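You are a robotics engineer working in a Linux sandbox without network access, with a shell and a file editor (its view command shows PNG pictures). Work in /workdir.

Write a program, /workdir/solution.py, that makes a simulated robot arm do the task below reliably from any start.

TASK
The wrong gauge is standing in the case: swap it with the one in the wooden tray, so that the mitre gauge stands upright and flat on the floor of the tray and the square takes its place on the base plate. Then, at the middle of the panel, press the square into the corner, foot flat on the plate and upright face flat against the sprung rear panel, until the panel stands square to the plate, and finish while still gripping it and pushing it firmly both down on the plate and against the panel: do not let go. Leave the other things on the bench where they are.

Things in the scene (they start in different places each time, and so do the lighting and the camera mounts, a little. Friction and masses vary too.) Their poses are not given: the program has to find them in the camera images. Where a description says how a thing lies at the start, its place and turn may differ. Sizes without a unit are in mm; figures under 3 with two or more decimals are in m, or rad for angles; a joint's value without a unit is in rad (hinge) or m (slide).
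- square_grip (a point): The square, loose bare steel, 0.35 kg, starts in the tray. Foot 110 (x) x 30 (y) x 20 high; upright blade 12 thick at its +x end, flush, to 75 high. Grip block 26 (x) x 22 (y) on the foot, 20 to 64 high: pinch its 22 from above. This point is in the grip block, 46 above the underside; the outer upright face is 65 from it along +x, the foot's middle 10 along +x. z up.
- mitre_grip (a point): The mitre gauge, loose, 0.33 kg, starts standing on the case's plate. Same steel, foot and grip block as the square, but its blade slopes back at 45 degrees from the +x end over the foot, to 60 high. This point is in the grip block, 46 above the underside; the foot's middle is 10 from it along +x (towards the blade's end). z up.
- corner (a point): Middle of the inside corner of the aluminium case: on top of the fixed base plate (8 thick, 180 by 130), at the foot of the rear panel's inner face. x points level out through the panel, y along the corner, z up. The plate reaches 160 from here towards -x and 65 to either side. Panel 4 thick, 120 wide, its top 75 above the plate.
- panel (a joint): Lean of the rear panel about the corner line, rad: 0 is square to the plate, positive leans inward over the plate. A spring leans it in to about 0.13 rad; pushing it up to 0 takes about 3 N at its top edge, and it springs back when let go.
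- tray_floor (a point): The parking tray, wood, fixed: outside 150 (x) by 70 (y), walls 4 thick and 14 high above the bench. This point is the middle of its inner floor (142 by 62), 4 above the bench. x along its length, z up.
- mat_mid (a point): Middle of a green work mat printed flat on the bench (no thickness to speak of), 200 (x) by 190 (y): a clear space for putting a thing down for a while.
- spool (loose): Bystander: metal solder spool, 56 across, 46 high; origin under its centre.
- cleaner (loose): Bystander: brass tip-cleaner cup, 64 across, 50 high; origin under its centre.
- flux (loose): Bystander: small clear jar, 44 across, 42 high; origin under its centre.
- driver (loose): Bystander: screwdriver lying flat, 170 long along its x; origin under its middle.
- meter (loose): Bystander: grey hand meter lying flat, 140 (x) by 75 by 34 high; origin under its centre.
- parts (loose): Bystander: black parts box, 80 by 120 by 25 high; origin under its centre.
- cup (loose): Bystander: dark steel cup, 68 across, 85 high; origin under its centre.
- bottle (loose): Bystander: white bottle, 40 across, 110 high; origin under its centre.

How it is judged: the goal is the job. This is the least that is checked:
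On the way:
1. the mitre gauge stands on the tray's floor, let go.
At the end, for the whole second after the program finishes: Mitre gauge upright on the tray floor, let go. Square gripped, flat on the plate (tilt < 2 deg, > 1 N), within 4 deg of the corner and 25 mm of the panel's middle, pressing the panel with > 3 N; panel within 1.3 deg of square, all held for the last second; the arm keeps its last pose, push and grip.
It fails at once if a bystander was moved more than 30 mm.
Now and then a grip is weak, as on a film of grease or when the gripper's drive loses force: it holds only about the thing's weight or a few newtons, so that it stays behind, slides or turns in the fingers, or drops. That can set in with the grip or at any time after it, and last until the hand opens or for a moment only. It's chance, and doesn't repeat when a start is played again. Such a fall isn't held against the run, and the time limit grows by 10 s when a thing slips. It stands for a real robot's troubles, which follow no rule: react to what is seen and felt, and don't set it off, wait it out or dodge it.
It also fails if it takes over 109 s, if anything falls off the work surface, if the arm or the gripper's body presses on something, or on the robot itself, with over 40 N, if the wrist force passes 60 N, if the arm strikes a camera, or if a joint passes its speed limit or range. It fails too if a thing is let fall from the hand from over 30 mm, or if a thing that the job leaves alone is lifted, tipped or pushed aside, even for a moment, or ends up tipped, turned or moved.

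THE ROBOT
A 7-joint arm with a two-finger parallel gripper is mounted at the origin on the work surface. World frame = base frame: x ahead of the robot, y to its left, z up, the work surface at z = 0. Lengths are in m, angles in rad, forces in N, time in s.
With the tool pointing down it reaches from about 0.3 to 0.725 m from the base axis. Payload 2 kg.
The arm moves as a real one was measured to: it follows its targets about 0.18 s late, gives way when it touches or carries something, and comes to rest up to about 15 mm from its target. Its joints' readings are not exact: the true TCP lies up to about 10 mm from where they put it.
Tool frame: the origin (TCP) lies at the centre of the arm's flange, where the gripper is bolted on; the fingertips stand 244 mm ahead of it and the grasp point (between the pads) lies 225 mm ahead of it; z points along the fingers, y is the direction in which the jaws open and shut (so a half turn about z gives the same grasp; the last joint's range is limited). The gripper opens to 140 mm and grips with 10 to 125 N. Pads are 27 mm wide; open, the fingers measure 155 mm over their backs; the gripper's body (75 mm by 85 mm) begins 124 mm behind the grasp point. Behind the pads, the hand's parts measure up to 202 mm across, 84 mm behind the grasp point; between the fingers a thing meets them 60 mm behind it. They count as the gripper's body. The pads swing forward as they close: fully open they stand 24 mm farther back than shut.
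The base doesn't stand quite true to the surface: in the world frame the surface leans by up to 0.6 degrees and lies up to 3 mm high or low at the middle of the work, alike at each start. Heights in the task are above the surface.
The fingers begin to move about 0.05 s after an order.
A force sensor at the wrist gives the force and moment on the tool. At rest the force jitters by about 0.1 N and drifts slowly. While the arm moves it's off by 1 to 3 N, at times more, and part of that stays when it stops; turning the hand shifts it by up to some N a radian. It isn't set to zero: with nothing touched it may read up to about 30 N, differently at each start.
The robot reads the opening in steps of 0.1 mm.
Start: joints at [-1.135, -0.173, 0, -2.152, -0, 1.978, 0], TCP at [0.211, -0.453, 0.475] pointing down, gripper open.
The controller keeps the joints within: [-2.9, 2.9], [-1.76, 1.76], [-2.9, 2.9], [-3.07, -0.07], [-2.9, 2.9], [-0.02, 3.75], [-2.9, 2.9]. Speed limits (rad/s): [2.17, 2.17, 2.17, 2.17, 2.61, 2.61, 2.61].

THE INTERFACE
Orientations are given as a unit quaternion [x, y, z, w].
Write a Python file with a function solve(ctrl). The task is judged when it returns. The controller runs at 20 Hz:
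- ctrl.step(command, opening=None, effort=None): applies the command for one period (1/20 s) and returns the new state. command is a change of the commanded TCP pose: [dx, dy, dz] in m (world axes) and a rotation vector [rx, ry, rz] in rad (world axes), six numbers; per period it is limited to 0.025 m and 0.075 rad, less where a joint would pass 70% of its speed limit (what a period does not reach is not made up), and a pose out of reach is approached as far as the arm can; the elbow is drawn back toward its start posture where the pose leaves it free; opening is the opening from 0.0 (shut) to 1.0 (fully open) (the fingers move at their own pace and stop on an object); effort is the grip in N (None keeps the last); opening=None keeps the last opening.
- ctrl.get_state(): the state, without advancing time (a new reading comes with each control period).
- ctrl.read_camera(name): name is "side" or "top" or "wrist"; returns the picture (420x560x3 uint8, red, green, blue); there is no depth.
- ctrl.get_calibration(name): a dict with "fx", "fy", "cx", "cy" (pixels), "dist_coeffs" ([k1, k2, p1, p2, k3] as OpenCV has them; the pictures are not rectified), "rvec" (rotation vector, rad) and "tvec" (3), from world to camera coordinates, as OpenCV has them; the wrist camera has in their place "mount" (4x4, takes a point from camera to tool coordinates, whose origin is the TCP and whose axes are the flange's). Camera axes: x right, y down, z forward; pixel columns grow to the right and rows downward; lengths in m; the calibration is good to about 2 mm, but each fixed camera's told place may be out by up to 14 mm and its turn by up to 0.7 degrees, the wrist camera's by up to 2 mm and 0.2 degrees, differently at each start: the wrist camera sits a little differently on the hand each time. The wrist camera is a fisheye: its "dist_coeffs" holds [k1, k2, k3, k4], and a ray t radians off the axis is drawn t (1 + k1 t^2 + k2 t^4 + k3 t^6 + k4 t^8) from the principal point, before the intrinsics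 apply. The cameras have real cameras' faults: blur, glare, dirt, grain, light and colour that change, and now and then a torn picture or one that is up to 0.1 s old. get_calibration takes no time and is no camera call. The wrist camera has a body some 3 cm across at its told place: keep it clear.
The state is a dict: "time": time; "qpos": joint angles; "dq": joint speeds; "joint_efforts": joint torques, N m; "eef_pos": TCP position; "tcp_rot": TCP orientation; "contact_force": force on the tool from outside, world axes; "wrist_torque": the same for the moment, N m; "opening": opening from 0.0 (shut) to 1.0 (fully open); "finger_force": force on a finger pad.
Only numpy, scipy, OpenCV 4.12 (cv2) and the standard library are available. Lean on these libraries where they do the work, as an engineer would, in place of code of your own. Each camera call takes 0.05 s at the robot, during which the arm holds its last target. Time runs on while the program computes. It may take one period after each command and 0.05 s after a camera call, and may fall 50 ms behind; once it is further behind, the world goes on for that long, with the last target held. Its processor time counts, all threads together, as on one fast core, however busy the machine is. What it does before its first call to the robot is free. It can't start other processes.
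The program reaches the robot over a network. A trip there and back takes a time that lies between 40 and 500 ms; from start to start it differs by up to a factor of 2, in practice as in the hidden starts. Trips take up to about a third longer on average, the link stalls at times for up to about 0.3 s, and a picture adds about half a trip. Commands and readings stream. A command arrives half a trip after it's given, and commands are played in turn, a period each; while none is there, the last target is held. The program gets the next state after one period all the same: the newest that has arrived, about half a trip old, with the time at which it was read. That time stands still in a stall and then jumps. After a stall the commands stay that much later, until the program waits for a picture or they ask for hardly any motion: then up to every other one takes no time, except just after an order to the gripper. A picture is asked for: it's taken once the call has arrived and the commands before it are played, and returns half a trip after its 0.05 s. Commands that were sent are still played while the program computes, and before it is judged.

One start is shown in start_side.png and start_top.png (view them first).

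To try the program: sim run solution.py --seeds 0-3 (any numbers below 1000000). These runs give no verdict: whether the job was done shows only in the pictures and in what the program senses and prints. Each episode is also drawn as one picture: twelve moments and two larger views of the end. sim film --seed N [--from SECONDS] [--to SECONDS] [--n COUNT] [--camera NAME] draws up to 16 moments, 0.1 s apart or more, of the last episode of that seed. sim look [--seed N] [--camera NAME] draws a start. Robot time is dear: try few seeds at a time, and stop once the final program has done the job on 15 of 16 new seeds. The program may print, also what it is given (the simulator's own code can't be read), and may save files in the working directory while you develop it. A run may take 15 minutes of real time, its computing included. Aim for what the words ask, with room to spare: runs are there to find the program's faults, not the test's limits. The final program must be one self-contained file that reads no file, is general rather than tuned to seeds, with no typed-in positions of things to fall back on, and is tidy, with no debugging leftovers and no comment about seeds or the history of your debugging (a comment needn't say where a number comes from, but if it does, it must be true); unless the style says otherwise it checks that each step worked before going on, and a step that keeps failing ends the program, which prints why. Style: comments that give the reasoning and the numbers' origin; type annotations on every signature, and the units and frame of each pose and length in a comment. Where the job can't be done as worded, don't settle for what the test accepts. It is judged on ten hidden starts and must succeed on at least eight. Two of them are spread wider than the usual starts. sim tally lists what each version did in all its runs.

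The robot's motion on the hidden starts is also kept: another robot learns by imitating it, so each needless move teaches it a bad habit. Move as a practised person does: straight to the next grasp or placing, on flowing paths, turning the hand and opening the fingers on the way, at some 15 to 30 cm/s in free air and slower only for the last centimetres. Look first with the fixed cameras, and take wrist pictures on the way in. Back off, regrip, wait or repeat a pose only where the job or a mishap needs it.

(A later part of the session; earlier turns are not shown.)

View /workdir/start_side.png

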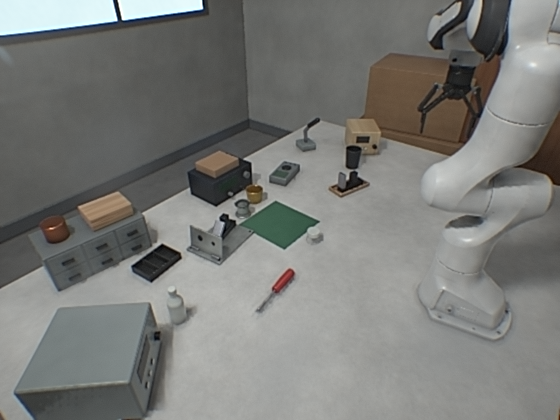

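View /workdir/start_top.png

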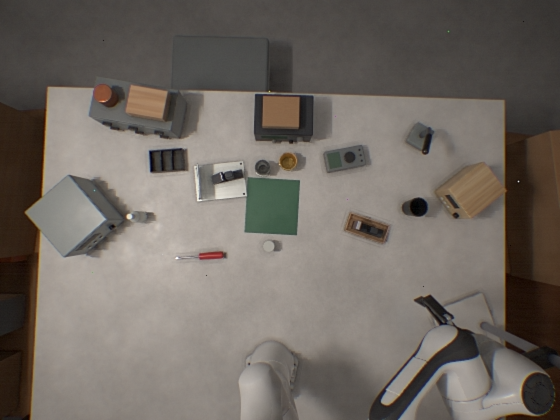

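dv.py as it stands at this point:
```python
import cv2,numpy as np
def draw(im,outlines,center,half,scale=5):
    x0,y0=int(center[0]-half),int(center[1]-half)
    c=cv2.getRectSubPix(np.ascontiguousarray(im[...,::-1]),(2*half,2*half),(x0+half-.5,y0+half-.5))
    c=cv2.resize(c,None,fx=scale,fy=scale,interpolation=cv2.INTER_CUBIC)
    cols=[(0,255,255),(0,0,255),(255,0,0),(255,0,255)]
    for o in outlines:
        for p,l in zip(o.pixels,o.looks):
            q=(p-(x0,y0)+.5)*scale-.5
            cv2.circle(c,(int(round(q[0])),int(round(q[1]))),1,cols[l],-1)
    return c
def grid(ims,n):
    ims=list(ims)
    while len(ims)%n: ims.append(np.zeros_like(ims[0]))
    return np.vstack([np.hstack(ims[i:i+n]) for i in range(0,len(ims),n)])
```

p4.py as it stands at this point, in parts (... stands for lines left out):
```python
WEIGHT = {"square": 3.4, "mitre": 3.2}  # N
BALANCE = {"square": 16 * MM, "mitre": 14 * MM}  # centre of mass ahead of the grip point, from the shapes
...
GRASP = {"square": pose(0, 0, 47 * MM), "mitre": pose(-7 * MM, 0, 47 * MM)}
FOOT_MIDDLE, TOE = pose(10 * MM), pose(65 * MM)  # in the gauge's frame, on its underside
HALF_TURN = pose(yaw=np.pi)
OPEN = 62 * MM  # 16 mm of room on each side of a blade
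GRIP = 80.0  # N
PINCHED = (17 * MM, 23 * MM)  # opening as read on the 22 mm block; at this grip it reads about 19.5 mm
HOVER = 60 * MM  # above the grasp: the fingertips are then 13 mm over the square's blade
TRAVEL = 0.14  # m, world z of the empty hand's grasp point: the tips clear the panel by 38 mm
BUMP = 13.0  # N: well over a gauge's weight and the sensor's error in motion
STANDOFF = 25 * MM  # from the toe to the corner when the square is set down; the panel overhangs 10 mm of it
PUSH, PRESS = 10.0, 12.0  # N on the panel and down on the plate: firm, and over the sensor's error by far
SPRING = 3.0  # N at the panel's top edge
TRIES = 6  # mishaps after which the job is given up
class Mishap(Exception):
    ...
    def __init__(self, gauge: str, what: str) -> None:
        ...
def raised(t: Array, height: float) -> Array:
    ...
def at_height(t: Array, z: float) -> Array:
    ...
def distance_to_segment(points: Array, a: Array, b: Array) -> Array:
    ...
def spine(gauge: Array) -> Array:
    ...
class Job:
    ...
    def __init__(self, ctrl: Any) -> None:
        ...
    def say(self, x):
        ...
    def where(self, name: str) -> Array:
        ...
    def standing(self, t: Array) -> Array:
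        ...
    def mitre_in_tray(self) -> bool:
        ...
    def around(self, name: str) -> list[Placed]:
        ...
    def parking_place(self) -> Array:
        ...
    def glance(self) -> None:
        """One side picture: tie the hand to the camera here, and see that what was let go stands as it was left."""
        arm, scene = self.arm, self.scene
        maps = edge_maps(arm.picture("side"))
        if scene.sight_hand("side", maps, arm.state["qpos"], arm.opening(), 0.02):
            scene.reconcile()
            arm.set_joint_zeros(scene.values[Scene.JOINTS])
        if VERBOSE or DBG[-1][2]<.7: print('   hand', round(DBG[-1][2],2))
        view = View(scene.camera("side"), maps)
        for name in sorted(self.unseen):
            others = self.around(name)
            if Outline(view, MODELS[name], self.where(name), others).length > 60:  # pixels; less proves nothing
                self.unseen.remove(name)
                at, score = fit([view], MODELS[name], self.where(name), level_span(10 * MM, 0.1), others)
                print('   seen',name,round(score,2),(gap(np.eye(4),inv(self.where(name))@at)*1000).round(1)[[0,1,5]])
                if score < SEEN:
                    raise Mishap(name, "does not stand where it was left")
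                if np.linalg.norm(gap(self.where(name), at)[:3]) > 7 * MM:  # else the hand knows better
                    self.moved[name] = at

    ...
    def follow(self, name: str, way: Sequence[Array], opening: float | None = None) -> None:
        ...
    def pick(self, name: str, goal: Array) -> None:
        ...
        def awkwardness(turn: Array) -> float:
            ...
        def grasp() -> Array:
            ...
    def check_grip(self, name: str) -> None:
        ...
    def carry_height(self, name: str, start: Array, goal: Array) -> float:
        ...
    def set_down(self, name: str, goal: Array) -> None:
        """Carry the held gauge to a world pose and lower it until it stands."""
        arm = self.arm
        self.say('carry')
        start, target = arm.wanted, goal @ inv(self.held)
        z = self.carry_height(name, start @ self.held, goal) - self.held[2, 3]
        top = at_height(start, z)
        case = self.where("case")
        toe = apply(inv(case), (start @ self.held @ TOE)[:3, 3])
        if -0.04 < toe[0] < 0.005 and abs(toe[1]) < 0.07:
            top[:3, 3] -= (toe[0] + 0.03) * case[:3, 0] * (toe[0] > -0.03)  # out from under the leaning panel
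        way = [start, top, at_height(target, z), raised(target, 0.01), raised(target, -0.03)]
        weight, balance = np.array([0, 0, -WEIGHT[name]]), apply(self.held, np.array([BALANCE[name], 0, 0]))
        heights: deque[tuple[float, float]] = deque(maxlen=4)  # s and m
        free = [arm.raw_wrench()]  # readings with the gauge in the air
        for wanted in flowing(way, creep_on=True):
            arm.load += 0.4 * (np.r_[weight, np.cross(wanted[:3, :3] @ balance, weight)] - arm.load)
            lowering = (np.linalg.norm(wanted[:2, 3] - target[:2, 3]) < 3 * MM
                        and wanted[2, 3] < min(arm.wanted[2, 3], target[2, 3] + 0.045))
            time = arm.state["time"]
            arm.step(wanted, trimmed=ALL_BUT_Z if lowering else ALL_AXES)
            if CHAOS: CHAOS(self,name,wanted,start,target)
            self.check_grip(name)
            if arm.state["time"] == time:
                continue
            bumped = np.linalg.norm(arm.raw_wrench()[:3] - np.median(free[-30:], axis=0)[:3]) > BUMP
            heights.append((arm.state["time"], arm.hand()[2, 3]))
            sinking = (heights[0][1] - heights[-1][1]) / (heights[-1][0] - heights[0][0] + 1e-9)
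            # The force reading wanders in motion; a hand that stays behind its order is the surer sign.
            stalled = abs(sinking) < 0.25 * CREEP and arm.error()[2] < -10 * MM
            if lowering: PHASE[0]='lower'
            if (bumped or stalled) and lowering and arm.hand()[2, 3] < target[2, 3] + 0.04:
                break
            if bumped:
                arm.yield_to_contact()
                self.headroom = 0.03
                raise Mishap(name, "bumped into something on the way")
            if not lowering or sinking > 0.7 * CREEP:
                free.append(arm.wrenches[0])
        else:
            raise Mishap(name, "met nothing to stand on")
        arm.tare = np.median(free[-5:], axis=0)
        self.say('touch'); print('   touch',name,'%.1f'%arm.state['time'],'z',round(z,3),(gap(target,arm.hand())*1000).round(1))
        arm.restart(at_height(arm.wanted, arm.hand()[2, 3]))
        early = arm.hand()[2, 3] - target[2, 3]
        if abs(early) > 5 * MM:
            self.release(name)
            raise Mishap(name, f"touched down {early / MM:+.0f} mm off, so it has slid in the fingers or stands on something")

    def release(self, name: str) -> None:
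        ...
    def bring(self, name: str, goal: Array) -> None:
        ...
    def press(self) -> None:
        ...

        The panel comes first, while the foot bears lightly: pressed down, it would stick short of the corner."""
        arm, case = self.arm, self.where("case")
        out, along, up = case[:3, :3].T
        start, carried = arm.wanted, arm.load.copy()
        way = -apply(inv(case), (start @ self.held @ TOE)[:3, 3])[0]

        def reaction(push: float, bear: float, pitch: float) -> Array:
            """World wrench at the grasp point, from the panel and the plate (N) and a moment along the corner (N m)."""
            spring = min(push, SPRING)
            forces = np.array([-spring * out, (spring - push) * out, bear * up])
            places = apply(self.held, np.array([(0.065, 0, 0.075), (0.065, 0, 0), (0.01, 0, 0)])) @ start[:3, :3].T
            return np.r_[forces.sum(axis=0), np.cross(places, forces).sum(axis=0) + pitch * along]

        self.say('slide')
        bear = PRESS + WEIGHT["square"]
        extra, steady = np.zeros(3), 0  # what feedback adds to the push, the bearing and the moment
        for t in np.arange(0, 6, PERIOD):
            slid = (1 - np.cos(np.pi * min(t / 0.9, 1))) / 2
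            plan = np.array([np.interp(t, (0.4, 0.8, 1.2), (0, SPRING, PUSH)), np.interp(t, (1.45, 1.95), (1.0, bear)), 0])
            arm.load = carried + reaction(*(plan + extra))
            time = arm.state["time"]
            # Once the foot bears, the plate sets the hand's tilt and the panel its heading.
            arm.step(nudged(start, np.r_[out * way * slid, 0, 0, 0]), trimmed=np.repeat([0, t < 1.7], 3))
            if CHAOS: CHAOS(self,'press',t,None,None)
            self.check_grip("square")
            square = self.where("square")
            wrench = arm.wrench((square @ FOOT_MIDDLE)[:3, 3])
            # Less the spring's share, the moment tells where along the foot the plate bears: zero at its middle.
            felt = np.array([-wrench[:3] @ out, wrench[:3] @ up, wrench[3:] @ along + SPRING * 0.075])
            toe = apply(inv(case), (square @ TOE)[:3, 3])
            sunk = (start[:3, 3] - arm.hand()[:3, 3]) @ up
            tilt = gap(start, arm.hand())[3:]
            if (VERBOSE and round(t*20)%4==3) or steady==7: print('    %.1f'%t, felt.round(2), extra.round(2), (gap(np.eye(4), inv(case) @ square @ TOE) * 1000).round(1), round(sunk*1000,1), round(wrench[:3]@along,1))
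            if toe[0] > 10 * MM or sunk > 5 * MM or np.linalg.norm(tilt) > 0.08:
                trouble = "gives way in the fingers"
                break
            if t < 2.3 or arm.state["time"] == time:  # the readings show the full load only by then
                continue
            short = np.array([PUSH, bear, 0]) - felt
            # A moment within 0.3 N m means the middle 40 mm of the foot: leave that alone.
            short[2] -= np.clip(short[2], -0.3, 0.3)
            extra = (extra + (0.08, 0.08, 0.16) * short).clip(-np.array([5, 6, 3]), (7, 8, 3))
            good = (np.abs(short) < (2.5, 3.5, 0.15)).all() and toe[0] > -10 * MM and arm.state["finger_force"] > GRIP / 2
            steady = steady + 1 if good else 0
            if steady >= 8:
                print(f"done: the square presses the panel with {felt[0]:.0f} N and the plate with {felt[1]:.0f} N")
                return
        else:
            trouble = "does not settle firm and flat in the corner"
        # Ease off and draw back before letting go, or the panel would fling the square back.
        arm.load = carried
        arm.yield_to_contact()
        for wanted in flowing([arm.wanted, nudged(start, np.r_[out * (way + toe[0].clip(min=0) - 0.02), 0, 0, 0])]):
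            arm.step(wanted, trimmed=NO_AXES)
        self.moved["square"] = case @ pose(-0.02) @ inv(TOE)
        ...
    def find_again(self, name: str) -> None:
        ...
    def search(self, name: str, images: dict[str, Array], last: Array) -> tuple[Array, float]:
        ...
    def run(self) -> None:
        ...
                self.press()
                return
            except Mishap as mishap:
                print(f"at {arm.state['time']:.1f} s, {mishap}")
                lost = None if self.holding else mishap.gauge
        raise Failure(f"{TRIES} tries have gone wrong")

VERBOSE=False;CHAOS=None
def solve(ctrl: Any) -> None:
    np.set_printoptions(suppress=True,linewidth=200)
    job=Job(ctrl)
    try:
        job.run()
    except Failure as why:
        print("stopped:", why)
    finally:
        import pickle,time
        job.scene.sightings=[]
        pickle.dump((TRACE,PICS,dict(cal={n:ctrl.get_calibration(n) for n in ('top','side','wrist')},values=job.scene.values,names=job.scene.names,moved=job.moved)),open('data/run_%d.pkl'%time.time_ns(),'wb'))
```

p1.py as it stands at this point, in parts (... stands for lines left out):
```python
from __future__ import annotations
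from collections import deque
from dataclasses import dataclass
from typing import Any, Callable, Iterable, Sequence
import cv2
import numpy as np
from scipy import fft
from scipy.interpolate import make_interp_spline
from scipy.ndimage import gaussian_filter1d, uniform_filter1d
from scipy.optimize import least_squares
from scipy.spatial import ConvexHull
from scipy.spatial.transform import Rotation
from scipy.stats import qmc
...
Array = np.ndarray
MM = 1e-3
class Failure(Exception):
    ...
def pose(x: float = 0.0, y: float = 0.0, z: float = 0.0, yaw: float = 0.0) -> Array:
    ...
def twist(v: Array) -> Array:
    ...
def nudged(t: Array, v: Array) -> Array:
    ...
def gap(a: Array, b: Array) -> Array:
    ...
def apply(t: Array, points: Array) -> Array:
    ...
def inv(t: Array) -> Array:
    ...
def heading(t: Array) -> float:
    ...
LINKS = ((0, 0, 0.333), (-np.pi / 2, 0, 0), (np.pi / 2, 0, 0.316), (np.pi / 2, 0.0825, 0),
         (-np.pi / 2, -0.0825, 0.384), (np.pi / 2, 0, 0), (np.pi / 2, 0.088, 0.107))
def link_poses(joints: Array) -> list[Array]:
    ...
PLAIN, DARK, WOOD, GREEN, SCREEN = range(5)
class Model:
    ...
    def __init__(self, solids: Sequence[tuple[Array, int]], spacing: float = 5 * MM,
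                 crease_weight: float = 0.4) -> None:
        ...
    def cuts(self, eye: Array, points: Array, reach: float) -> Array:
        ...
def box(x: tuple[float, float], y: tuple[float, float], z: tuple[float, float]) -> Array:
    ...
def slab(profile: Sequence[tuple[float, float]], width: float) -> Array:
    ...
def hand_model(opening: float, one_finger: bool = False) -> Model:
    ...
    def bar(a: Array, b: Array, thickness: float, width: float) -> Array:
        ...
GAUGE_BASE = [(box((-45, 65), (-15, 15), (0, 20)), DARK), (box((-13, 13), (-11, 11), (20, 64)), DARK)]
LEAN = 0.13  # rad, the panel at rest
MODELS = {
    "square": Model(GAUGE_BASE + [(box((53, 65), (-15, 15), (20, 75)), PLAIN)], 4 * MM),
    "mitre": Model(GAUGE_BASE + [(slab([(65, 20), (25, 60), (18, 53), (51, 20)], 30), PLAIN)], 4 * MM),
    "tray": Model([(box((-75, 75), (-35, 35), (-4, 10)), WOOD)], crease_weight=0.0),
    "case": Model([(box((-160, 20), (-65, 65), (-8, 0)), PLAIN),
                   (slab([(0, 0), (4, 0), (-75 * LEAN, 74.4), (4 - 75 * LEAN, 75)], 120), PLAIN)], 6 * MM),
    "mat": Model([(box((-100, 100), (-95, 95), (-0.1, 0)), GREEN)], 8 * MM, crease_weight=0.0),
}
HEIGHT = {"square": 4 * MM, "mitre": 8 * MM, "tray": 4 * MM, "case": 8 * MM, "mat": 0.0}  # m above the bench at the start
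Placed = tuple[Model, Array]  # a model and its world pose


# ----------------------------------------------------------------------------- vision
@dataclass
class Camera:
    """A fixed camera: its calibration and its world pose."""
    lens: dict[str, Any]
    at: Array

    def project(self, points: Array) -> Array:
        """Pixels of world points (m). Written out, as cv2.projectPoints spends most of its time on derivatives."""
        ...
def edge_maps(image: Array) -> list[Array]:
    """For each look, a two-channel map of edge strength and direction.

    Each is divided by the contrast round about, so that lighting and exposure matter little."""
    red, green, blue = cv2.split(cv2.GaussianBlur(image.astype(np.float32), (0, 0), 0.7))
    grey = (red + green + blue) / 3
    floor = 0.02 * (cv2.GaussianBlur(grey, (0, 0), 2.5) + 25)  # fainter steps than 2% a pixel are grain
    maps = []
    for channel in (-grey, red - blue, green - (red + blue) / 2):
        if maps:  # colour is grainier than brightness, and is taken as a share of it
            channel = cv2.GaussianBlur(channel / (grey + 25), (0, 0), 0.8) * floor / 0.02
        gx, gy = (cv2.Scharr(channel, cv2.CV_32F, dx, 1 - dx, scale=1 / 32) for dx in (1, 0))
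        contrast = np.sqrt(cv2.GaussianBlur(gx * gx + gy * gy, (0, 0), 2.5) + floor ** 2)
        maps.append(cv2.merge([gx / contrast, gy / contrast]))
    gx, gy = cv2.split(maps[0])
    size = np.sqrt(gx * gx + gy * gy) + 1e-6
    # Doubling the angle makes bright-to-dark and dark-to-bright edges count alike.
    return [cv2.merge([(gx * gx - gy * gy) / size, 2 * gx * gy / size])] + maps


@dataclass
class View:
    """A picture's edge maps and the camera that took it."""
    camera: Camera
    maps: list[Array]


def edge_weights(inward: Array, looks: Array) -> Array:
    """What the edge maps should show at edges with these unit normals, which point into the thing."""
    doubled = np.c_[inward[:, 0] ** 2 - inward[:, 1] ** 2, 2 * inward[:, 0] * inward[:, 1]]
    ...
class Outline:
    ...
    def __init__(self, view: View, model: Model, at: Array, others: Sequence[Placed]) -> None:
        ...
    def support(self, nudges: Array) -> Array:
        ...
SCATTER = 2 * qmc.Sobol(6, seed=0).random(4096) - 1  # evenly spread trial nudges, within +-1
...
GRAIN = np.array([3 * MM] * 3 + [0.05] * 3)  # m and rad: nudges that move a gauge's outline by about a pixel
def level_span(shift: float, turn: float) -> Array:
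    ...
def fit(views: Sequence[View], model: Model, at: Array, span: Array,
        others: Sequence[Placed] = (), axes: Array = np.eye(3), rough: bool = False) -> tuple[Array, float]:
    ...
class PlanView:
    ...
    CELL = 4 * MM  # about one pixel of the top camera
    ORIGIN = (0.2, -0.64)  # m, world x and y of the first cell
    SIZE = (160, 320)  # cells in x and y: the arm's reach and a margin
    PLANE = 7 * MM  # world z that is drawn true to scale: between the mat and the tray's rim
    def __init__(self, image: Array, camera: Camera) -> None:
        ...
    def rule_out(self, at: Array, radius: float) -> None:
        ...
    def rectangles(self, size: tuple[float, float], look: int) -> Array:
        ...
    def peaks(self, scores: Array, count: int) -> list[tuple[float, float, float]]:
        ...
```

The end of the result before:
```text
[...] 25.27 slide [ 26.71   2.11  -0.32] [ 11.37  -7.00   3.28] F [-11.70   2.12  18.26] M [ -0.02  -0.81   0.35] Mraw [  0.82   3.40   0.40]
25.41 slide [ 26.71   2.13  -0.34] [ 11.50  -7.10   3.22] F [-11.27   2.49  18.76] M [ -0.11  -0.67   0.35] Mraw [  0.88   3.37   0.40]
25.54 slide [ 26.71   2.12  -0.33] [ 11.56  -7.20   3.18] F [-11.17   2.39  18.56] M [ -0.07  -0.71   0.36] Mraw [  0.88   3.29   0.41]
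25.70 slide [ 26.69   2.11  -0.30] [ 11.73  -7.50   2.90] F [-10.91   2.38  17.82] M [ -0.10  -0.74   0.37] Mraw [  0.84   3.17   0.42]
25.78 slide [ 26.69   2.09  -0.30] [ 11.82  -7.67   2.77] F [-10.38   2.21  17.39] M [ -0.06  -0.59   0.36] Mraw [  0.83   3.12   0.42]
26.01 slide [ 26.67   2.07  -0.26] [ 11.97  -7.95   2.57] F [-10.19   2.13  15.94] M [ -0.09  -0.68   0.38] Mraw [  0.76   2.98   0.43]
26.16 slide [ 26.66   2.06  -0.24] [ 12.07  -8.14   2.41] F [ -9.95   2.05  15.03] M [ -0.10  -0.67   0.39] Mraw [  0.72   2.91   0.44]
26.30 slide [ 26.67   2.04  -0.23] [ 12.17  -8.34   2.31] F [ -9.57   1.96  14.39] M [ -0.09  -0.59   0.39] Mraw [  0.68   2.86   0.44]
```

```bash
cd /workdir; python - <<'E'
s=open('p4.py').read()
s=s.replace('''        free = [arm.raw_wrench()]  # readings with the gauge in the air
''','''        readings = [np.r_[arm.raw_wrench(), start[2, 3]]]  # the wrench, and the hand's world z
''')
s=s.replace("np.median(free[-30:], axis=0)[:3]","np.median(readings[-30:], axis=0)[:3]")
s=s.replace('''            if not lowering or sinking > 0.7 * CREEP:
                free.append(arm.wrenches[0])
''','''            readings.append(np.r_[arm.raw_wrench(), arm.hand()[2, 3]])
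''')
s=s.replace('''        arm.tare = np.median(free[-5:], axis=0)
''','''        # The sensor's zero wanders with each move, so take it from the last slow millimetres in the air.
        in_air = [reading[:6] for reading in readings if reading[6] > arm.hand()[2, 3] + 1.2 * MM]
        arm.tare = np.median((in_air or [readings[0][:6]])[-6:], axis=0)
''')
a=s.index("        def reaction(");b=s.index('''        else:
            trouble = "does not''')
s=s[:a]+'''        def reaction(push: float, bear: float) -> Array:
            """World wrench at the grasp point when the square bears on the panel and the plate (N)."""
            spring = min(push, SPRING)
            forces = np.array([-spring * out, (spring - push) * out, bear * up])
            places = apply(self.held, np.array([(0.065, 0, 0.075), (0.065, 0, 0), (0.01, 0, 0)])) @ start[:3, :3].T
            return np.r_[forces.sum(axis=0), np.cross(places, forces).sum(axis=0)]

        self.say('slide')
        aim = np.array([PUSH, PRESS + WEIGHT["square"]])
        extra, pitch, steady = np.zeros(2), 0.0, 0  # what feedback adds to the forces (N) and the pitch (rad)
        for t in np.arange(0, 7, PERIOD):
            slid = (1 - np.cos(np.pi * min(t / 0.9, 1))) / 2
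            plan = np.array([np.interp(t, (0.4, 0.8, 1.2), (0, SPRING, aim[0])), np.interp(t, (1.45, 1.95), (1.0, aim[1]))])
            arm.load = carried + reaction(*(plan + extra))
            pivot = nudged(start @ self.held @ TOE, np.r_[out * way * slid, pitch * along])
            time = arm.state["time"]
            # Once the foot bears, the plate sets the hand's tilt and the panel its heading.
            arm.step(pivot @ inv(self.held @ TOE), trimmed=np.repeat([0, t < 1.7], 3))
            if CHAOS: CHAOS(self,'press',t,None,None)
            self.check_grip("square")
            square = self.where("square")
            wrench = arm.wrench((square @ FOOT_MIDDLE)[:3, 3])
            felt = np.array([-wrench[:3] @ out, wrench[:3] @ up])
            # Less the spring's share, the moment tells how far (m) ahead of its middle the foot bears.
            bears_at = -(wrench[3:] @ along + SPRING * 0.075) / max(felt[1], 5.0)
            toe = apply(inv(case), (square @ TOE)[:3, 3])
            sunk = (start[:3, 3] - arm.hand()[:3, 3]) @ up
            if (VERBOSE and round(t*20)%3==0) or steady==7: print('    %.2f'%t, felt.round(1), round(bears_at*1000), extra.round(2), round(pitch*1000,1),(gap(np.eye(4), inv(case) @ square @ TOE) * 1000).round(1), round(sunk*1000,1), round(wrench[:3]@along,1))
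            if toe[0] > 10 * MM or sunk > 5 * MM or abs(pitch) > 0.07:
                trouble = "gives way in the fingers"
                break
            if t < 2.3 or arm.state["time"] == time:  # the readings show the full load only by then
                continue
            short = aim - felt
            extra = (extra + 0.1 * (short - short.clip(-1.5, 1.5))).clip(-5, 7)
            # Bearing at the toe or the heel, 55 mm out, it may be tipped: rock it until the load moves inward.
            if ROCK: pitch += PERIOD*.025*(-1 if t<3.7 else 1); continue
            pitch -= PERIOD * np.clip(1.2 * (bears_at - np.clip(bears_at, -0.025, 0.025)), -0.03, 0.03)
            good = ((np.abs(short) < (3, 5)).all() and abs(bears_at) < 0.04 and toe[0] > -10 * MM
                    and arm.state["finger_force"] > GRIP / 2)
            steady = steady + 1 if good else 0
            if steady >= 8:
                print(f"done: the square presses the panel with {felt[0]:.0f} N and the plate with {felt[1]:.0f} N")
                return
'''+s[b:]
s=s.replace("VERBOSE=False;","ROCK=False;SEENLOG=[];VERBOSE=False;").replace("moved=job.moved)","moved=job.moved,seen=SEENLOG)")
s=s.replace("                print('   seen'","                SEENLOG.append((name,len(PICS)-1,view.camera.at,self.where(name),[o[1] for o in others]))\n                print('   seen'")
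open('p4.py','w').write(s)
E
cat p1.py p2.py p3.py p4.py > dev.py; sed 's/ROCK=False/ROCK=True/; s/VERBOSE=False/VERBOSE=True/; s/^TRIES = 6/TRIES = 1/' dev.py > ex4.py; sim run ex4.py --seeds 2 | sed -n '/slide/,$p'
```

```text
    24.88 slide [-0.3  0.8  0.  -0.1  1.1  1. ] 19.7 80.4
        0.00 [3.8 9.6] 22 [0. 0.] 0.0 [-25.9  -0.9  -0.4  -1.4   0.   -1.2] 0.0 2.5
        0.15 [ 4.4 11.6] 24 [0. 0.] 0.0 [-26.   -0.9  -0.4  -1.8   0.5  -1. ] 0.1 3.1
        0.30 [3.4 8. ] 10 [0. 0.] 0.0 [-25.7  -0.8  -0.1  -2.7   0.4  -0. ] -0.3 1.8
        0.45 [ 0.3 -0.1] -34 [0. 0.] 0.0 [-24.8  -0.6   0.1  -2.    1.5   1.2] -0.5 0.3
        0.60 [0.6 0.4] -20 [0. 0.] 0.0 [-22.6  -0.2   0.2   0.9   4.1  -0.2] -0.8 0.4
        0.75 [0.2 0.5] -50 [0. 0.] 0.0 [-15.8   0.6   0.2   3.7   4.9  -0.6] -0.8 0.1
        0.90 [0.3 0.3] -47 [0. 0.] 0.0 [-7.1  1.   0.3  3.5  1.5 -0. ] -0.7 -0.1
        1.05 [2.  0.4] -11 [0. 0.] 0.0 [-0.9  1.   0.6  3.5 -0.4 -0.2] -0.9 -0.2
        1.20 [ 2.9 -0.1] -7 [0. 0.] 0.0 [ 1.6  1.   0.8  2.9 -1.1  0.7] -1.1 -0.1
        1.35 [5.9 1. ] 18 [0. 0.] 0.0 [ 2.2  0.9  0.9  2.  -1.8  1.4] -1.2 -0.1
        1.50 [8.5 3. ] 47 [0. 0.] 0.0 [ 2.3  0.8  1.   1.5 -1.9  1.6] -1.2 0.5
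        1.65 [9.5 3.5] 65 [0. 0.] 0.0 [ 2.4  0.8  0.9  0.6 -1.5  2.2] -1.2 0.8
        1.80 [10.2  4.1] 82 [0. 0.] 0.0 [ 2.4  0.7  0.9 -0.  -1.1  2.5] -1.1 1.1
        1.95 [9.8 4.3] 77 [0. 0.] 0.0 [ 2.3  0.8  0.8 -0.5 -0.6  2.9] -1.1 1.0
        2.10 [9. 5.] 73 [0. 0.] 0.0 [ 2.1  0.9  0.3 -0.4  0.4  3.1] -0.7 0.6
        2.25 [10.3 10.6] 57 [0. 0.] 0.0 [ 1.8  0.9 -0.2 -0.4  1.3  3.2] -0.2 1.1
        2.40 [10.3 13.3] 51 [0.   0.29] -2.5 [ 1.6  0.9 -0.4 -0.8  1.9  3.4] -0.1 1.5
        2.55 [10.6 14.3] 50 [0.  0.4] -6.3 [ 1.6  0.9 -0.5 -1.2  2.3  3.7] -0.0 1.8
        2.70 [11.8 17.1] 47 [0.  0.4] -10.0 [ 1.5  1.  -0.6 -1.3  2.3  3.3] 0.1 2.0
        2.85 [11.1 18. ] 27 [-0.08  0.14] -13.8 [ 1.8  0.9 -0.3 -2.4 -3.4  0.7] 0.2 1.9
        3.00 [10.6 18.3] 9 [-0.08 -0.17] -17.5 [ 2.   1.  -0.  -3.7 -7.4  0.9] 0.2 1.7
        3.15 [10.  18.2] -6 [-0.08 -0.6 ] -21.3 [  2.1   1.    0.2  -4.  -10.8   0.8] 0.2 1.5
        3.30 [ 9.9 18. ] -12 [-0.08 -0.96] -25.0 [  2.3   1.    0.4  -4.  -13.6   0.8] 0.2 1.4
        3.45 [ 9.6 18. ] -25 [-0.08 -1.29] -28.8 [  2.5   1.1   0.5  -4.  -16.4   0.9] 0.2 1.6
        3.60 [ 9.4 17.6] -33 [-0.08 -1.48] -31.3 [  2.6   1.1   0.8  -4.1 -19.4   1. ] 0.2 1.3
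        3.75 [ 9.  17.6] -47 [-0.08 -1.71] -32.5 [  2.8   1.1   1.   -4.1 -22.3   1. ] 0.2 1.2
        3.90 [ 9.1 17.7] -49 [-0.08 -1.93] -28.8 [  3.    1.1   1.2  -4.1 -25.6   1.1] 0.2 1.3
        4.05 [ 8.8 17.6] -59 [-0.08 -2.2 ] -25.0 [  3.1   1.1   1.3  -3.9 -27.6   1.3] 0.2 1.3
        4.20 [ 7.6 14.4] -58 [-0.08 -2.32] -21.3 [  3.    1.2   1.3  -3.9 -26.7   1.7] 0.2 0.8
        4.35 [ 7.6 12.5] -51 [ 0.24 -2.09] -17.5 [  2.9   1.2   1.1  -3.6 -24.    2.1] 0.2 0.3
        4.50 [ 7.8 12.3] -40 [ 0.48 -1.62] -13.8 [  2.7   1.1   1.   -3.7 -21.    2. ] 0.1 0.5
        4.65 [ 8.3 12.1] -22 [ 0.66 -1.1 ] -10.0 [  2.6   1.1   0.8  -3.7 -18.5   2. ] 0.1 0.6
        4.80 [ 9.  12.3] -3 [ 0.68 -0.57] -6.2 [  2.4   1.1   0.6  -3.7 -15.5   2. ] 0.1 0.9
        4.95 [ 9.6 12.6] 18 [ 0.68 -0.11] -2.5 [  2.3   1.1   0.3  -3.6 -12.2   1.9] 0.1 1.0
        5.10 [10.1 12.9] 34 [0.68 0.26] 1.3 [ 2.1  1.1  0.2 -3.6 -9.7  1.9] 0.1 1.2
        5.25 [10.2 13.2] 42 [0.68 0.55] 5.0 [ 2.   1.1 -0.  -3.4 -6.5  1.6] 0.1 1.1
        5.40 [10.4 13.6] 50 [0.68 0.74] 8.8 [ 1.9  1.  -0.1 -3.3 -3.2  1.4] 0.0 0.9
        5.55 [10.4 13.7] 51 [0.68 0.85] 12.5 [ 1.8  1.  -0.2 -3.2  0.2  1.4] -0.1 1.0
        5.70 [10.3 13.8] 50 [0.68 0.94] 16.3 [ 1.8  1.  -0.2 -3.1  3.7  1.3] -0.3 1.0
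        5.85 [10.5 13.8] 54 [0.68 0.96] 18.8 [ 1.8  1.  -0.2 -3.1  3.9  1.2] -0.3 1.2
        6.00 [10.6 13.9] 59 [0.68 0.96] 18.8 [ 1.8  0.9 -0.3 -3.  10.8  1.1] -0.7 1.0
        6.15 [10.7 14.1] 59 [0.68 0.96] 22.5 [ 1.7  0.8 -0.3 -3.  13.3  1.1] -0.9 0.8
        6.30 [10.6 14. ] 58 [0.68 0.96] 26.3 [ 1.8  0.9 -0.3 -2.9 15.5  1.1] -1.0 0.7
        6.45 [10.2 13.8] 56 [0.68 0.97] 30.0 [ 1.7  0.8 -0.3 -2.9 15.5  1.1] -1.0 0.7
        6.60 [10.5 13.9] 59 [0.68 1.  ] 33.8 [ 1.7  0.8 -0.3 -2.9 17.3  1.1] -1.1 0.7
        6.75 [10.6 14. ] 58 [0.68 1.  ] 37.5 [ 1.7  0.8 -0.3 -3.  20.8  1. ] -1.4 0.8
        6.90 [10.6 14. ] 59 [0.68 1.  ] 41.3 [ 1.7  0.7 -0.3 -3.  25.4  0.9] -1.7 0.6
    32.98 released [-1.4 -2.6 -0.6  2.3  7.6  5.1] 33.7 0.0
    at 33.0 s, square: does not settle firm and flat in the corner
    stopped: 1 tries have gone wrong
seed 2 drawn, picture: /workdir/pics/film_44_2.png
1 run
```

```bash
cd /workdir; mkdir -p old; mv data/run_* old/; cat p1.py p2.py p3.py p4.py > dev.py; sim run dev.py --seeds 4-11 | grep -v 'drawn\|printed'
```

```text
seed 4: ran (27.99 s, 0.94 s of it while the program computed)
  peaks (forces smoothed over 0.04 s; joint_speed as a share of its limit): {'wrist_N': 18.93, 'joint_speed': 0.39}
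       touch square 8.1 z 0.118 [-0.6 -2.4 -0.1 -4.7  0.2  1.3]
       seen square 0.75 [  3.4   5.7 -15.2]
       touch mitre 16.6 z 0.118 [ 1.7  3.  -0.6  6.8 -3.8 -5.1]
       seen mitre 0.8 [1.3 2.1 8.6]
       touch square 23.8 z 0.118 [ 0.7 -3.9  0.5 -8.  -3.8 -5.7]
        2.65 [12.  18.7] 22 [-0.1  -0.61] 0.0 [ 1.3 -0.9  0.3 -1.  -1.6  1.3] 0.3 1.8
    done: the square presses the panel with 12 N and the plate with 19 N
seed 5: ran (31.66 s, 1.0 s of it while the program computed)
  peaks (forces smoothed over 0.04 s; joint_speed as a share of its limit): {'wrist_N': 15.55, 'joint_speed': 0.37}
       hand 0.68
       touch square 10.5 z 0.117 [ 1.2  1.3 -1.7  0.1 -0.9  1.7]
       seen square 0.8 [-0.3 -1.2  7.5]
       touch mitre 19.4 z 0.16 [-0.7 -3.6  1.4 -6.2 -3.8 -3. ]
       seen mitre 0.98 [ 0.1  2.1 -5.5]
       touch square 27.3 z 0.16 [ 1.2  0.5 -0.8  1.9 -3.1 -0.2]
        2.70 [10.8 13.7] 31 [0.   0.51] -5.0 [-0.9 -1.1 -0.9  1.7 -2.3  1.4] 0.3 -0.2
    done: the square presses the panel with 11 N and the plate with 14 N
seed 6: ran (29.52 s, 0.89 s of it while the program computed)
  peaks (forces smoothed over 0.04 s; joint_speed as a share of its limit): {'wrist_N': 19.51, 'joint_speed': 0.39}
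       touch square 8.1 z 0.118 [ 0.5 -1.7 -0.  -4.4 -1.7 -2. ]
       seen square 0.75 [  2.7  -0.6 -10.7]
       touch mitre 16.7 z 0.117 [ 2.9  1.5  0.7  3.7 -5.3 -2. ]
       seen mitre 0.89 [ 0.3 -1.2 52.1]
       touch square 24.8 z 0.119 [ 0.9 -2.4 -1.1 -5.1 -4.  -5.4]
        3.05 [11.5 17.9] -7 [-0.9  -0.32] -9.7 [ -2.6   0.8  -0.6   5.9 -11.5  -1.1] 0.4 1.6
    done: the square presses the panel with 11 N and the plate with 18 N
seed 7: ran (33.77 s, 0.91 s of it while the program computed)
  peaks (forces smoothed over 0.04 s; joint_speed as a share of its limit): {'wrist_N': 16.8, 'joint_speed': 0.3}
       touch square 10.4 z 0.117 [ 1.7  0.9  1.5 -3.2 -3.1 -1.4]
       seen square 0.71 [  1.1   0.9 -33.5]
       touch mitre 20.3 z 0.16 [-1.5 -1.9 -3.5 -2.4 -4.5  4. ]
       seen mitre 0.82 [-0.   3.  -8.7]
       touch square 28.4 z 0.16 [ 2.4  1.4  4.2  5.5 -5.6  4.1]
        3.80 [ 9.8 15.8] 21 [-0.73  0.8 ] -32.1 [ -0.7  -1.8   4.3   2.8 -26.9  -7.1] 1.8 -0.8
    done: the square presses the panel with 10 N and the plate with 16 N
seed 8: ran (28.79 s, 0.76 s of it while the program computed)
  peaks (forces smoothed over 0.04 s; joint_speed as a share of its limit): {'wrist_N': 18.96, 'joint_speed': 0.35}
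       touch square 8.7 z 0.117 [ 1.2 -1.9 -1.  -4.1 -2.2 -3.6]
       seen square 0.66 [3.1 3.3 4.2]
       touch mitre 16.6 z 0.118 [ 1.9  2.4  2.   3.9 -4.1 -1.5]
       seen mitre 0.85 [-4.1 -0.6 22.8]
       touch square 24.4 z 0.118 [ 1.4 -0.7 -1.3 -1.8 -3.8 -2.1]
        2.70 [10.3 15.1] 15 [0.   1.07] 0.0 [ -1.2   1.9  -1.5   6.7  -2.3 -10.4] 0.3 1.3
    done: the square presses the panel with 10 N and the plate with 15 N
seed 9: ran (46.9 s, 1.69 s of it while the program computed)
  peaks (forces smoothed over 0.04 s; joint_speed as a share of its limit): {'wrist_N': 16.44, 'joint_speed': 0.42}
       touch square 10.3 z 0.117 [ 1.6  0.5  0.8 -2.6 -2.2  0.5]
       seen square 0.82 [ 0.7 -0.6 -5.8]
    at 15.5 s, mitre: slipped out of the fingers
       quick 0.68 64 [-3.1  5.2  0.  -0.   0.  21.4]
       search 0.82 [-3.1  3.3  0.   0.  -0.   7.7] [-0.   -0.    1.    0.01]
    at 23.3 s, mitre: slipped out of the fingers
       quick 0.72 67 [-2.7  5.7  0.   0.  -0.  51.7]
       search 0.83 [-3.   4.   0.  -0.   0.  12.5] [-0.   -0.    1.    0.01]
       touch mitre 34.7 z 0.159 [-2.3 -3.1 -1.4 -2.6 -4.3  4.7]
       seen mitre 0.94 [-2.8 -0.5  1. ]
       touch square 42.6 z 0.16 [ 1.9  1.8  0.5  6.  -4.4  5.1]
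        2.65 [11.7 15.4] 29 [-0.12  0.03] -4.0 [-0.8 -1.7  0.1 -0.4 -3.5 -4.6] 0.6 -0.7
    done: the square presses the panel with 12 N and the plate with 15 N
seed 10: ran (34.77 s, 1.07 s of it while the program computed)
  peaks (forces smoothed over 0.04 s; joint_speed as a share of its limit): {'wrist_N': 18.86, 'joint_speed': 0.37}
       touch square 9.2 z 0.117 [-0.8  1.1 -0.1 -2.9 -1.  -5.3]
       hand 0.7
       seen square 0.86 [  0.    2.5 -17. ]
    at 14.7 s, mitre: slipped out of the fingers
       quick 0.79 150 [ -3.    4.2   0.    0.   -0.  -12.3]
       touch mitre 22.4 z 0.117 [ 3.4  2.2  1.1  3.5 -7.1 -2.4]
       seen mitre 0.81 [-0.1 -0.6 10.1]
       touch square 30.2 z 0.12 [ 0.2  0.3  0.5 -0.6 -1.  -1. ]
        2.75 [10.3 17.9] 3 [0.   0.06] 0.0 [ 1.  -1.5  1.2  0.8 -6.8 -5.9] -0.3 2.5
    done: the square presses the panel with 10 N and the plate with 18 N
seed 11: ran (29.97 s, 0.92 s of it while the program computed)
  peaks (forces smoothed over 0.04 s; joint_speed as a share of its limit): {'wrist_N': 19.18, 'joint_speed': 0.45}
       touch square 8.8 z 0.118 [ 0.6  0.1 -0.9 -3.5 -0.3 -1.8]
       seen square 0.83 [ 4.2  8.7 -2.7]
       touch mitre 16.8 z 0.12 [ 0.2  1.4  5.8  3.7 -1.8 -5.9]
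    at 17.3 s, mitre: touched down +6 mm off, so it has slid in the fingers or stands on something
       quick 0.83 125 [-3.4 -2.8  0.  -0.  -0.  19.3]
       touch square 25.6 z 0.119 [ 0.3 -1.1 -0.5  1.7 -0.4 -0.1]
        2.70 [11.  17.4] 30 [ 0.   -0.02] -1.9 [ 0.9  2.1 -1.2 -0.1  3.2  3.4] 0.2 2.2
    done: the square presses the panel with 11 N and the plate with 17 N
8 run
```

```bash
cd /workdir; python - <<'E'
import pickle,glob,numpy as np
np.set_printoptions(suppress=True,linewidth=220,formatter={'float':lambda x:'%6.2f'%x})
for f in sorted(glob.glob('data/run_*')):
    T,P,C=pickle.load(open(f,'rb')); t=T[-1][0]['time']; ph=[x[-1] for x in T]
    print(f,round(t,1),[ (round(min(x[0]['opening']*140 for x in T[i:i+40]),1),round(T[i+3][0]['opening']*140,1)) for i in range(1,len(T)) if ph[i]=='carry' and ph[i-1] not in('carry','lower')])
    for i in range(1,len(T)):
        if ph[i]=='find' and ph[i-1]!='find':
            for s,h,w,*_ in T[i-26:i:2]: print('   %.2f'%s['time'],h[:3,3]*1e3,s['contact_force']-T[i-34][0]['contact_force'],'%.1f %.0f'%(s['opening']*140,s['finger_force']))
E
```

```text
data/run_1799223645455921877.pkl 26.5 [(19.6, 19.6), (19.5, 19.5), (19.5, 19.5)]
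data/run_1799223648240379646.pkl 30.0 [(19.8, 19.8), (19.5, 19.5), (19.6, 19.6)]
data/run_1799223648492017831.pkl 27.9 [(19.9, 19.9), (19.7, 19.7), (19.7, 19.7)]
data/run_1799223652057835795.pkl 32.2 [(19.7, 19.7), (19.8, 19.8), (19.7, 19.8)]
data/run_1799223672272880507.pkl 27.1 [(20.0, 20.0), (19.5, 19.5), (19.7, 19.7)]
data/run_1799223680525385905.pkl 28.4 [(19.9, 19.9), (19.2, 19.6), (19.6, 19.6)]
   16.03 [421.29 -345.21  83.52] [ -0.36  -0.62  -1.64] 19.2 83
   16.19 [420.70 -342.84  69.43] [ -1.25  -0.25  -1.81] 19.2 83
   16.26 [420.86 -342.47  66.23] [ -0.54  -1.10  -2.31] 19.2 83
   16.38 [421.22 -342.97  63.06] [ -0.75  -0.71  -1.60] 19.2 83
   16.43 [421.30 -343.31  62.43] [ -1.29  -0.56  -1.36] 19.2 83
   16.57 [421.66 -344.30  60.49] [ -1.07  -1.01  -1.43] 19.2 83
   16.68 [421.75 -344.84  59.33] [ -1.98   0.21   2.17] 19.2 84
   16.78 [421.66 -344.88  59.16] [ -2.57  -0.47   3.38] 19.2 84
   16.88 [421.58 -344.97  59.00] [ -2.68   0.01   4.33] 19.2 84
   16.97 [421.52 -345.05  58.87] [ -3.03  -0.25   5.05] 19.2 84
   17.09 [421.45 -345.18  58.65] [ -3.35   0.11   6.41] 19.2 84
   17.19 [421.41 -345.29  58.47] [ -3.65  -0.34   7.36] 19.2 84
   17.26 [421.53 -345.18  58.20] [ -0.95  -1.09   1.67] 31.2 0
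data/run_1799223690599652136.pkl 33.1 [(19.7, 19.8), (0.0, 19.5), (19.5, 19.5), (19.4, 19.4)]
   13.41 [623.74 161.22  54.28] [ -0.56   0.05  -2.54] 62.0 0
   13.51 [624.39 161.44  54.39] [ -0.41   0.19  -2.10] 61.1 0
   13.60 [624.42 161.42  54.41] [ -0.43  -0.07  -1.95] 39.7 0
   13.67 [624.40 161.35  54.38] [ -0.88  -0.06  -2.08] 23.0 0
   13.81 [624.87 160.76  54.81] [ -0.81   0.16  -3.55] 19.5 80
   13.90 [624.86 160.75  54.78] [ -1.62  -0.33  -0.59] 19.5 80
   13.97 [624.84 160.73  54.76] [ -2.15  -0.42  -0.04] 19.5 80
   14.11 [624.85 160.73  54.76] [ -2.27  -0.21   0.07] 19.5 80
   14.21 [624.86 160.74  54.86] [ -0.93   0.26  -3.08] 19.5 80
   14.31 [624.78 160.50  55.48] [ -0.70   0.96  -5.80] 19.5 79
   14.40 [624.44 159.68  58.36] [ -1.77   0.54  -5.94] 21.1 26
   14.51 [624.77 159.24  69.09] [ -1.82   1.06  -5.77] 21.1 20
   14.61 [624.87 157.16  85.64] [ -1.20   1.70  -4.82] 21.0 13
data/run_1799223704651607385.pkl 45.3 [(19.7, 19.7), (0.0, 21.3), (0.0, 20.4), (19.7, 19.7), (19.6, 19.6)]
   14.25 [557.39 -237.66  56.42] [ -0.79  -0.13  -0.94] 62.0 0
   14.32 [557.76 -237.96  55.16] [  0.09  -0.26  -0.80] 62.0 0
   14.47 [558.03 -238.10  55.18] [ -0.11  -0.25  -0.20] 39.7 0
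   14.55 [558.73 -238.15  55.55] [ -3.08  -0.35  -2.11] 20.1 63
   14.67 [558.66 -238.13  55.52] [  0.16  -0.50  -0.26] 19.6 80
   14.72 [558.63 -238.14  55.49] [ -0.34  -0.22   0.66] 19.6 80
   14.82 [558.64 -238.05  55.40] [ -0.31  -0.47  -1.94] 21.3 24
   14.94 [558.58 -238.00  55.26] [  0.37  -0.50   0.60] 21.8 9
   15.06 [558.67 -237.98  55.48] [ -0.13   0.36  -1.16] 21.8 8
   15.15 [558.78 -237.94  57.50] [ -0.09  -0.03  -1.37] 21.7 8
   15.27 [559.09 -238.76  65.88] [ -0.53   0.13  -2.36] 21.7 6
   15.35 [559.50 -239.94  76.59] [ -1.72  -0.06  -2.66] 21.7 7
   15.46 [560.46 -241.70  96.62] [ -0.65  -1.07  -2.97] 14.8 0
   22.04 [554.06 -241.22  61.89] [ -0.22  -0.79  -0.93] 62.0 0
   22.13 [554.01 -241.48  55.17] [  0.15  -0.15  -1.31] 62.0 0
   22.23 [554.56 -241.77  53.22] [  0.39  -0.29  -1.29] 62.0 0
   22.33 [554.72 -241.83  53.24] [ -0.30  -0.17  -0.95] 45.9 0
   22.45 [556.05 -241.91  54.09] [ -0.02  -1.47   0.64] 19.7 78
   22.53 [556.04 -241.90  54.09] [  0.16   0.08   0.46] 19.7 78
   22.62 [556.08 -241.84  54.09] [  0.97  -0.39  -0.12] 19.7 78
   22.75 [556.02 -241.85  53.99] [  0.74  -0.32  -1.31] 21.5 17
   22.85 [556.03 -241.86  54.06] [  0.37  -0.32  -1.72] 21.5 16
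   22.94 [556.18 -241.77  55.71] [ -0.42   0.68  -3.24] 21.5 15
   23.04 [556.44 -242.17  61.92] [ -0.80  -0.32  -2.50] 21.5 13
   23.11 [556.71 -243.02  69.25] [ -1.31  -0.91  -1.97] 21.5 11
   23.24 [557.93 -246.07  92.07] [ -0.57  -0.49  -2.70] 20.4 15
```

```bash
cd /workdir; python - <<'E'
s=open('p1.py').read()
a=s.index("    red, green, blue = cv2.split(cv2.GaussianBlur(image");b=s.index("@dataclass\nclass View")
s=s[:a]+'''    red, green, blue = cv2.split(cv2.GaussianBlur(image.astype(np.float32), (0, 0), 0.7))
    grey = (red + green + blue) / 3
    light = cv2.GaussianBlur(grey, (0, 0), 2.5) + 25

    def tint(difference: Array) -> Array:
        """Colour is grainier than brightness, and is taken as a share of it so that shadows drop out."""
        return cv2.GaussianBlur(difference / (grey + 25), (0, 0), 0.8) * light

    def edges(channel: Array) -> tuple[Array, Array]:
        gx, gy = (cv2.Scharr(channel, cv2.CV_32F, dx, 1 - dx, scale=1 / 32) for dx in (1, 0))
        # Steps of under 2% a pixel are grain.
        contrast = np.sqrt(cv2.GaussianBlur(gx * gx + gy * gy, (0, 0), 2.5) + (0.02 * light) ** 2)
        return gx / contrast, gy / contrast

    wood, mat = tint(red - blue), tint(green - (red + blue) / 2)
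    gx, gy = edges(grey)
    size = np.sqrt(gx * gx + gy * gy) + 1e-6
    # Doubling the angle makes bright-to-dark and dark-to-bright edges count alike.
    plain = ((gx * gx - gy * gy) / size, 2 * gx * gy / size)
    # Steel can be as bright as the mat or the tray, but is never coloured.
    dark = edges(-grey - CG * (green - (red + blue) / 2).clip(min=0) - CW * (red - blue).clip(min=0))
    return [cv2.merge(pair) for pair in (plain, dark, edges(wood), edges(mat))]


CG=2;CW=.5
'''+s[b:]
open('p1.py','w').write(s)
E
cat > t5.py <<'E'
import pickle,glob
exec(open('p1.py').read()+open('p2.py').read()); from dv import *
np.set_printoptions(suppress=True,linewidth=220,precision=2)
D=[]
for f in sorted(glob.glob('data/run_*')):
    T,P,C=pickle.load(open(f,'rb'))
    for name,k,cam,at,oth in C['seen']:
        D.append((name,P[k][2],Camera(C['cal']['side'],cam),at,list(zip([hand_model(.062),MODELS['case'],MODELS['mitre' if name=='square' else 'square']],oth))))
for CG,CW in ((0,0),(1,0),(2,0),(2,.5),(3,1),(1.5,.5)):
    out={'square':[],'mitre':[]};ims=[];neg=[]
    for name,im,cam,at,oth in D:
        v=View(cam,edge_maps(im)); a,s=fit([v],MODELS[name],at,level_span(.01,.1),oth); out[name].append(np.r_[s,np.abs(gap(np.eye(4),inv(at)@a)[[0,1,5]])*1e3])
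        o=Outline(v,MODELS[name],a,oth); ims.append(draw(im,[o],o.pixels.mean(0),30,5))
        neg.append(fit([v],MODELS[name],at@pose(0,.03,0,.4),level_span(.01,.1),oth)[1])
    print(CG,CW,[(np.min(x,0)[0].round(2),np.mean(x,0)) for x in out.values()],np.max(neg).round(2))
cv2.imwrite('v.png',grid(ims,6))
E
python t5.py
```

View /workdir/v.png

```text
0 0 [(np.float64(0.66), array([ 0.77,  1.95,  2.95, 12.09])), (np.float64(0.8), array([ 0.87,  1.23,  1.44, 15.54]))] 0.4
1 0 [(np.float64(0.67), array([ 0.79,  1.98,  3.02, 12.47])), (np.float64(0.81), array([ 0.87,  1.22,  1.47, 15.87]))] 0.43
2 0 [(np.float64(0.67), array([ 0.8 ,  1.98,  3.07, 11.98])), (np.float64(0.81), array([ 0.87,  1.24,  1.48, 16.  ]))] 0.47
2 0.5 [(np.float64(0.67), array([ 0.8 ,  1.98,  3.07, 11.98])), (np.float64(0.83), array([ 0.89,  1.23,  1.46, 16.65]))] 0.47
3 1 [(np.float64(0.67), array([ 0.8 ,  1.94,  3.1 , 12.54])), (np.float64(0.84), array([ 0.9 ,  1.27,  1.46, 16.57]))] 0.48
1.5 0.5 [(np.float64(0.67), array([ 0.79,  1.97,  3.08, 11.61])), (np.float64(0.82), array([ 0.89,  1.22,  1.43, 15.74]))] 0.45
```

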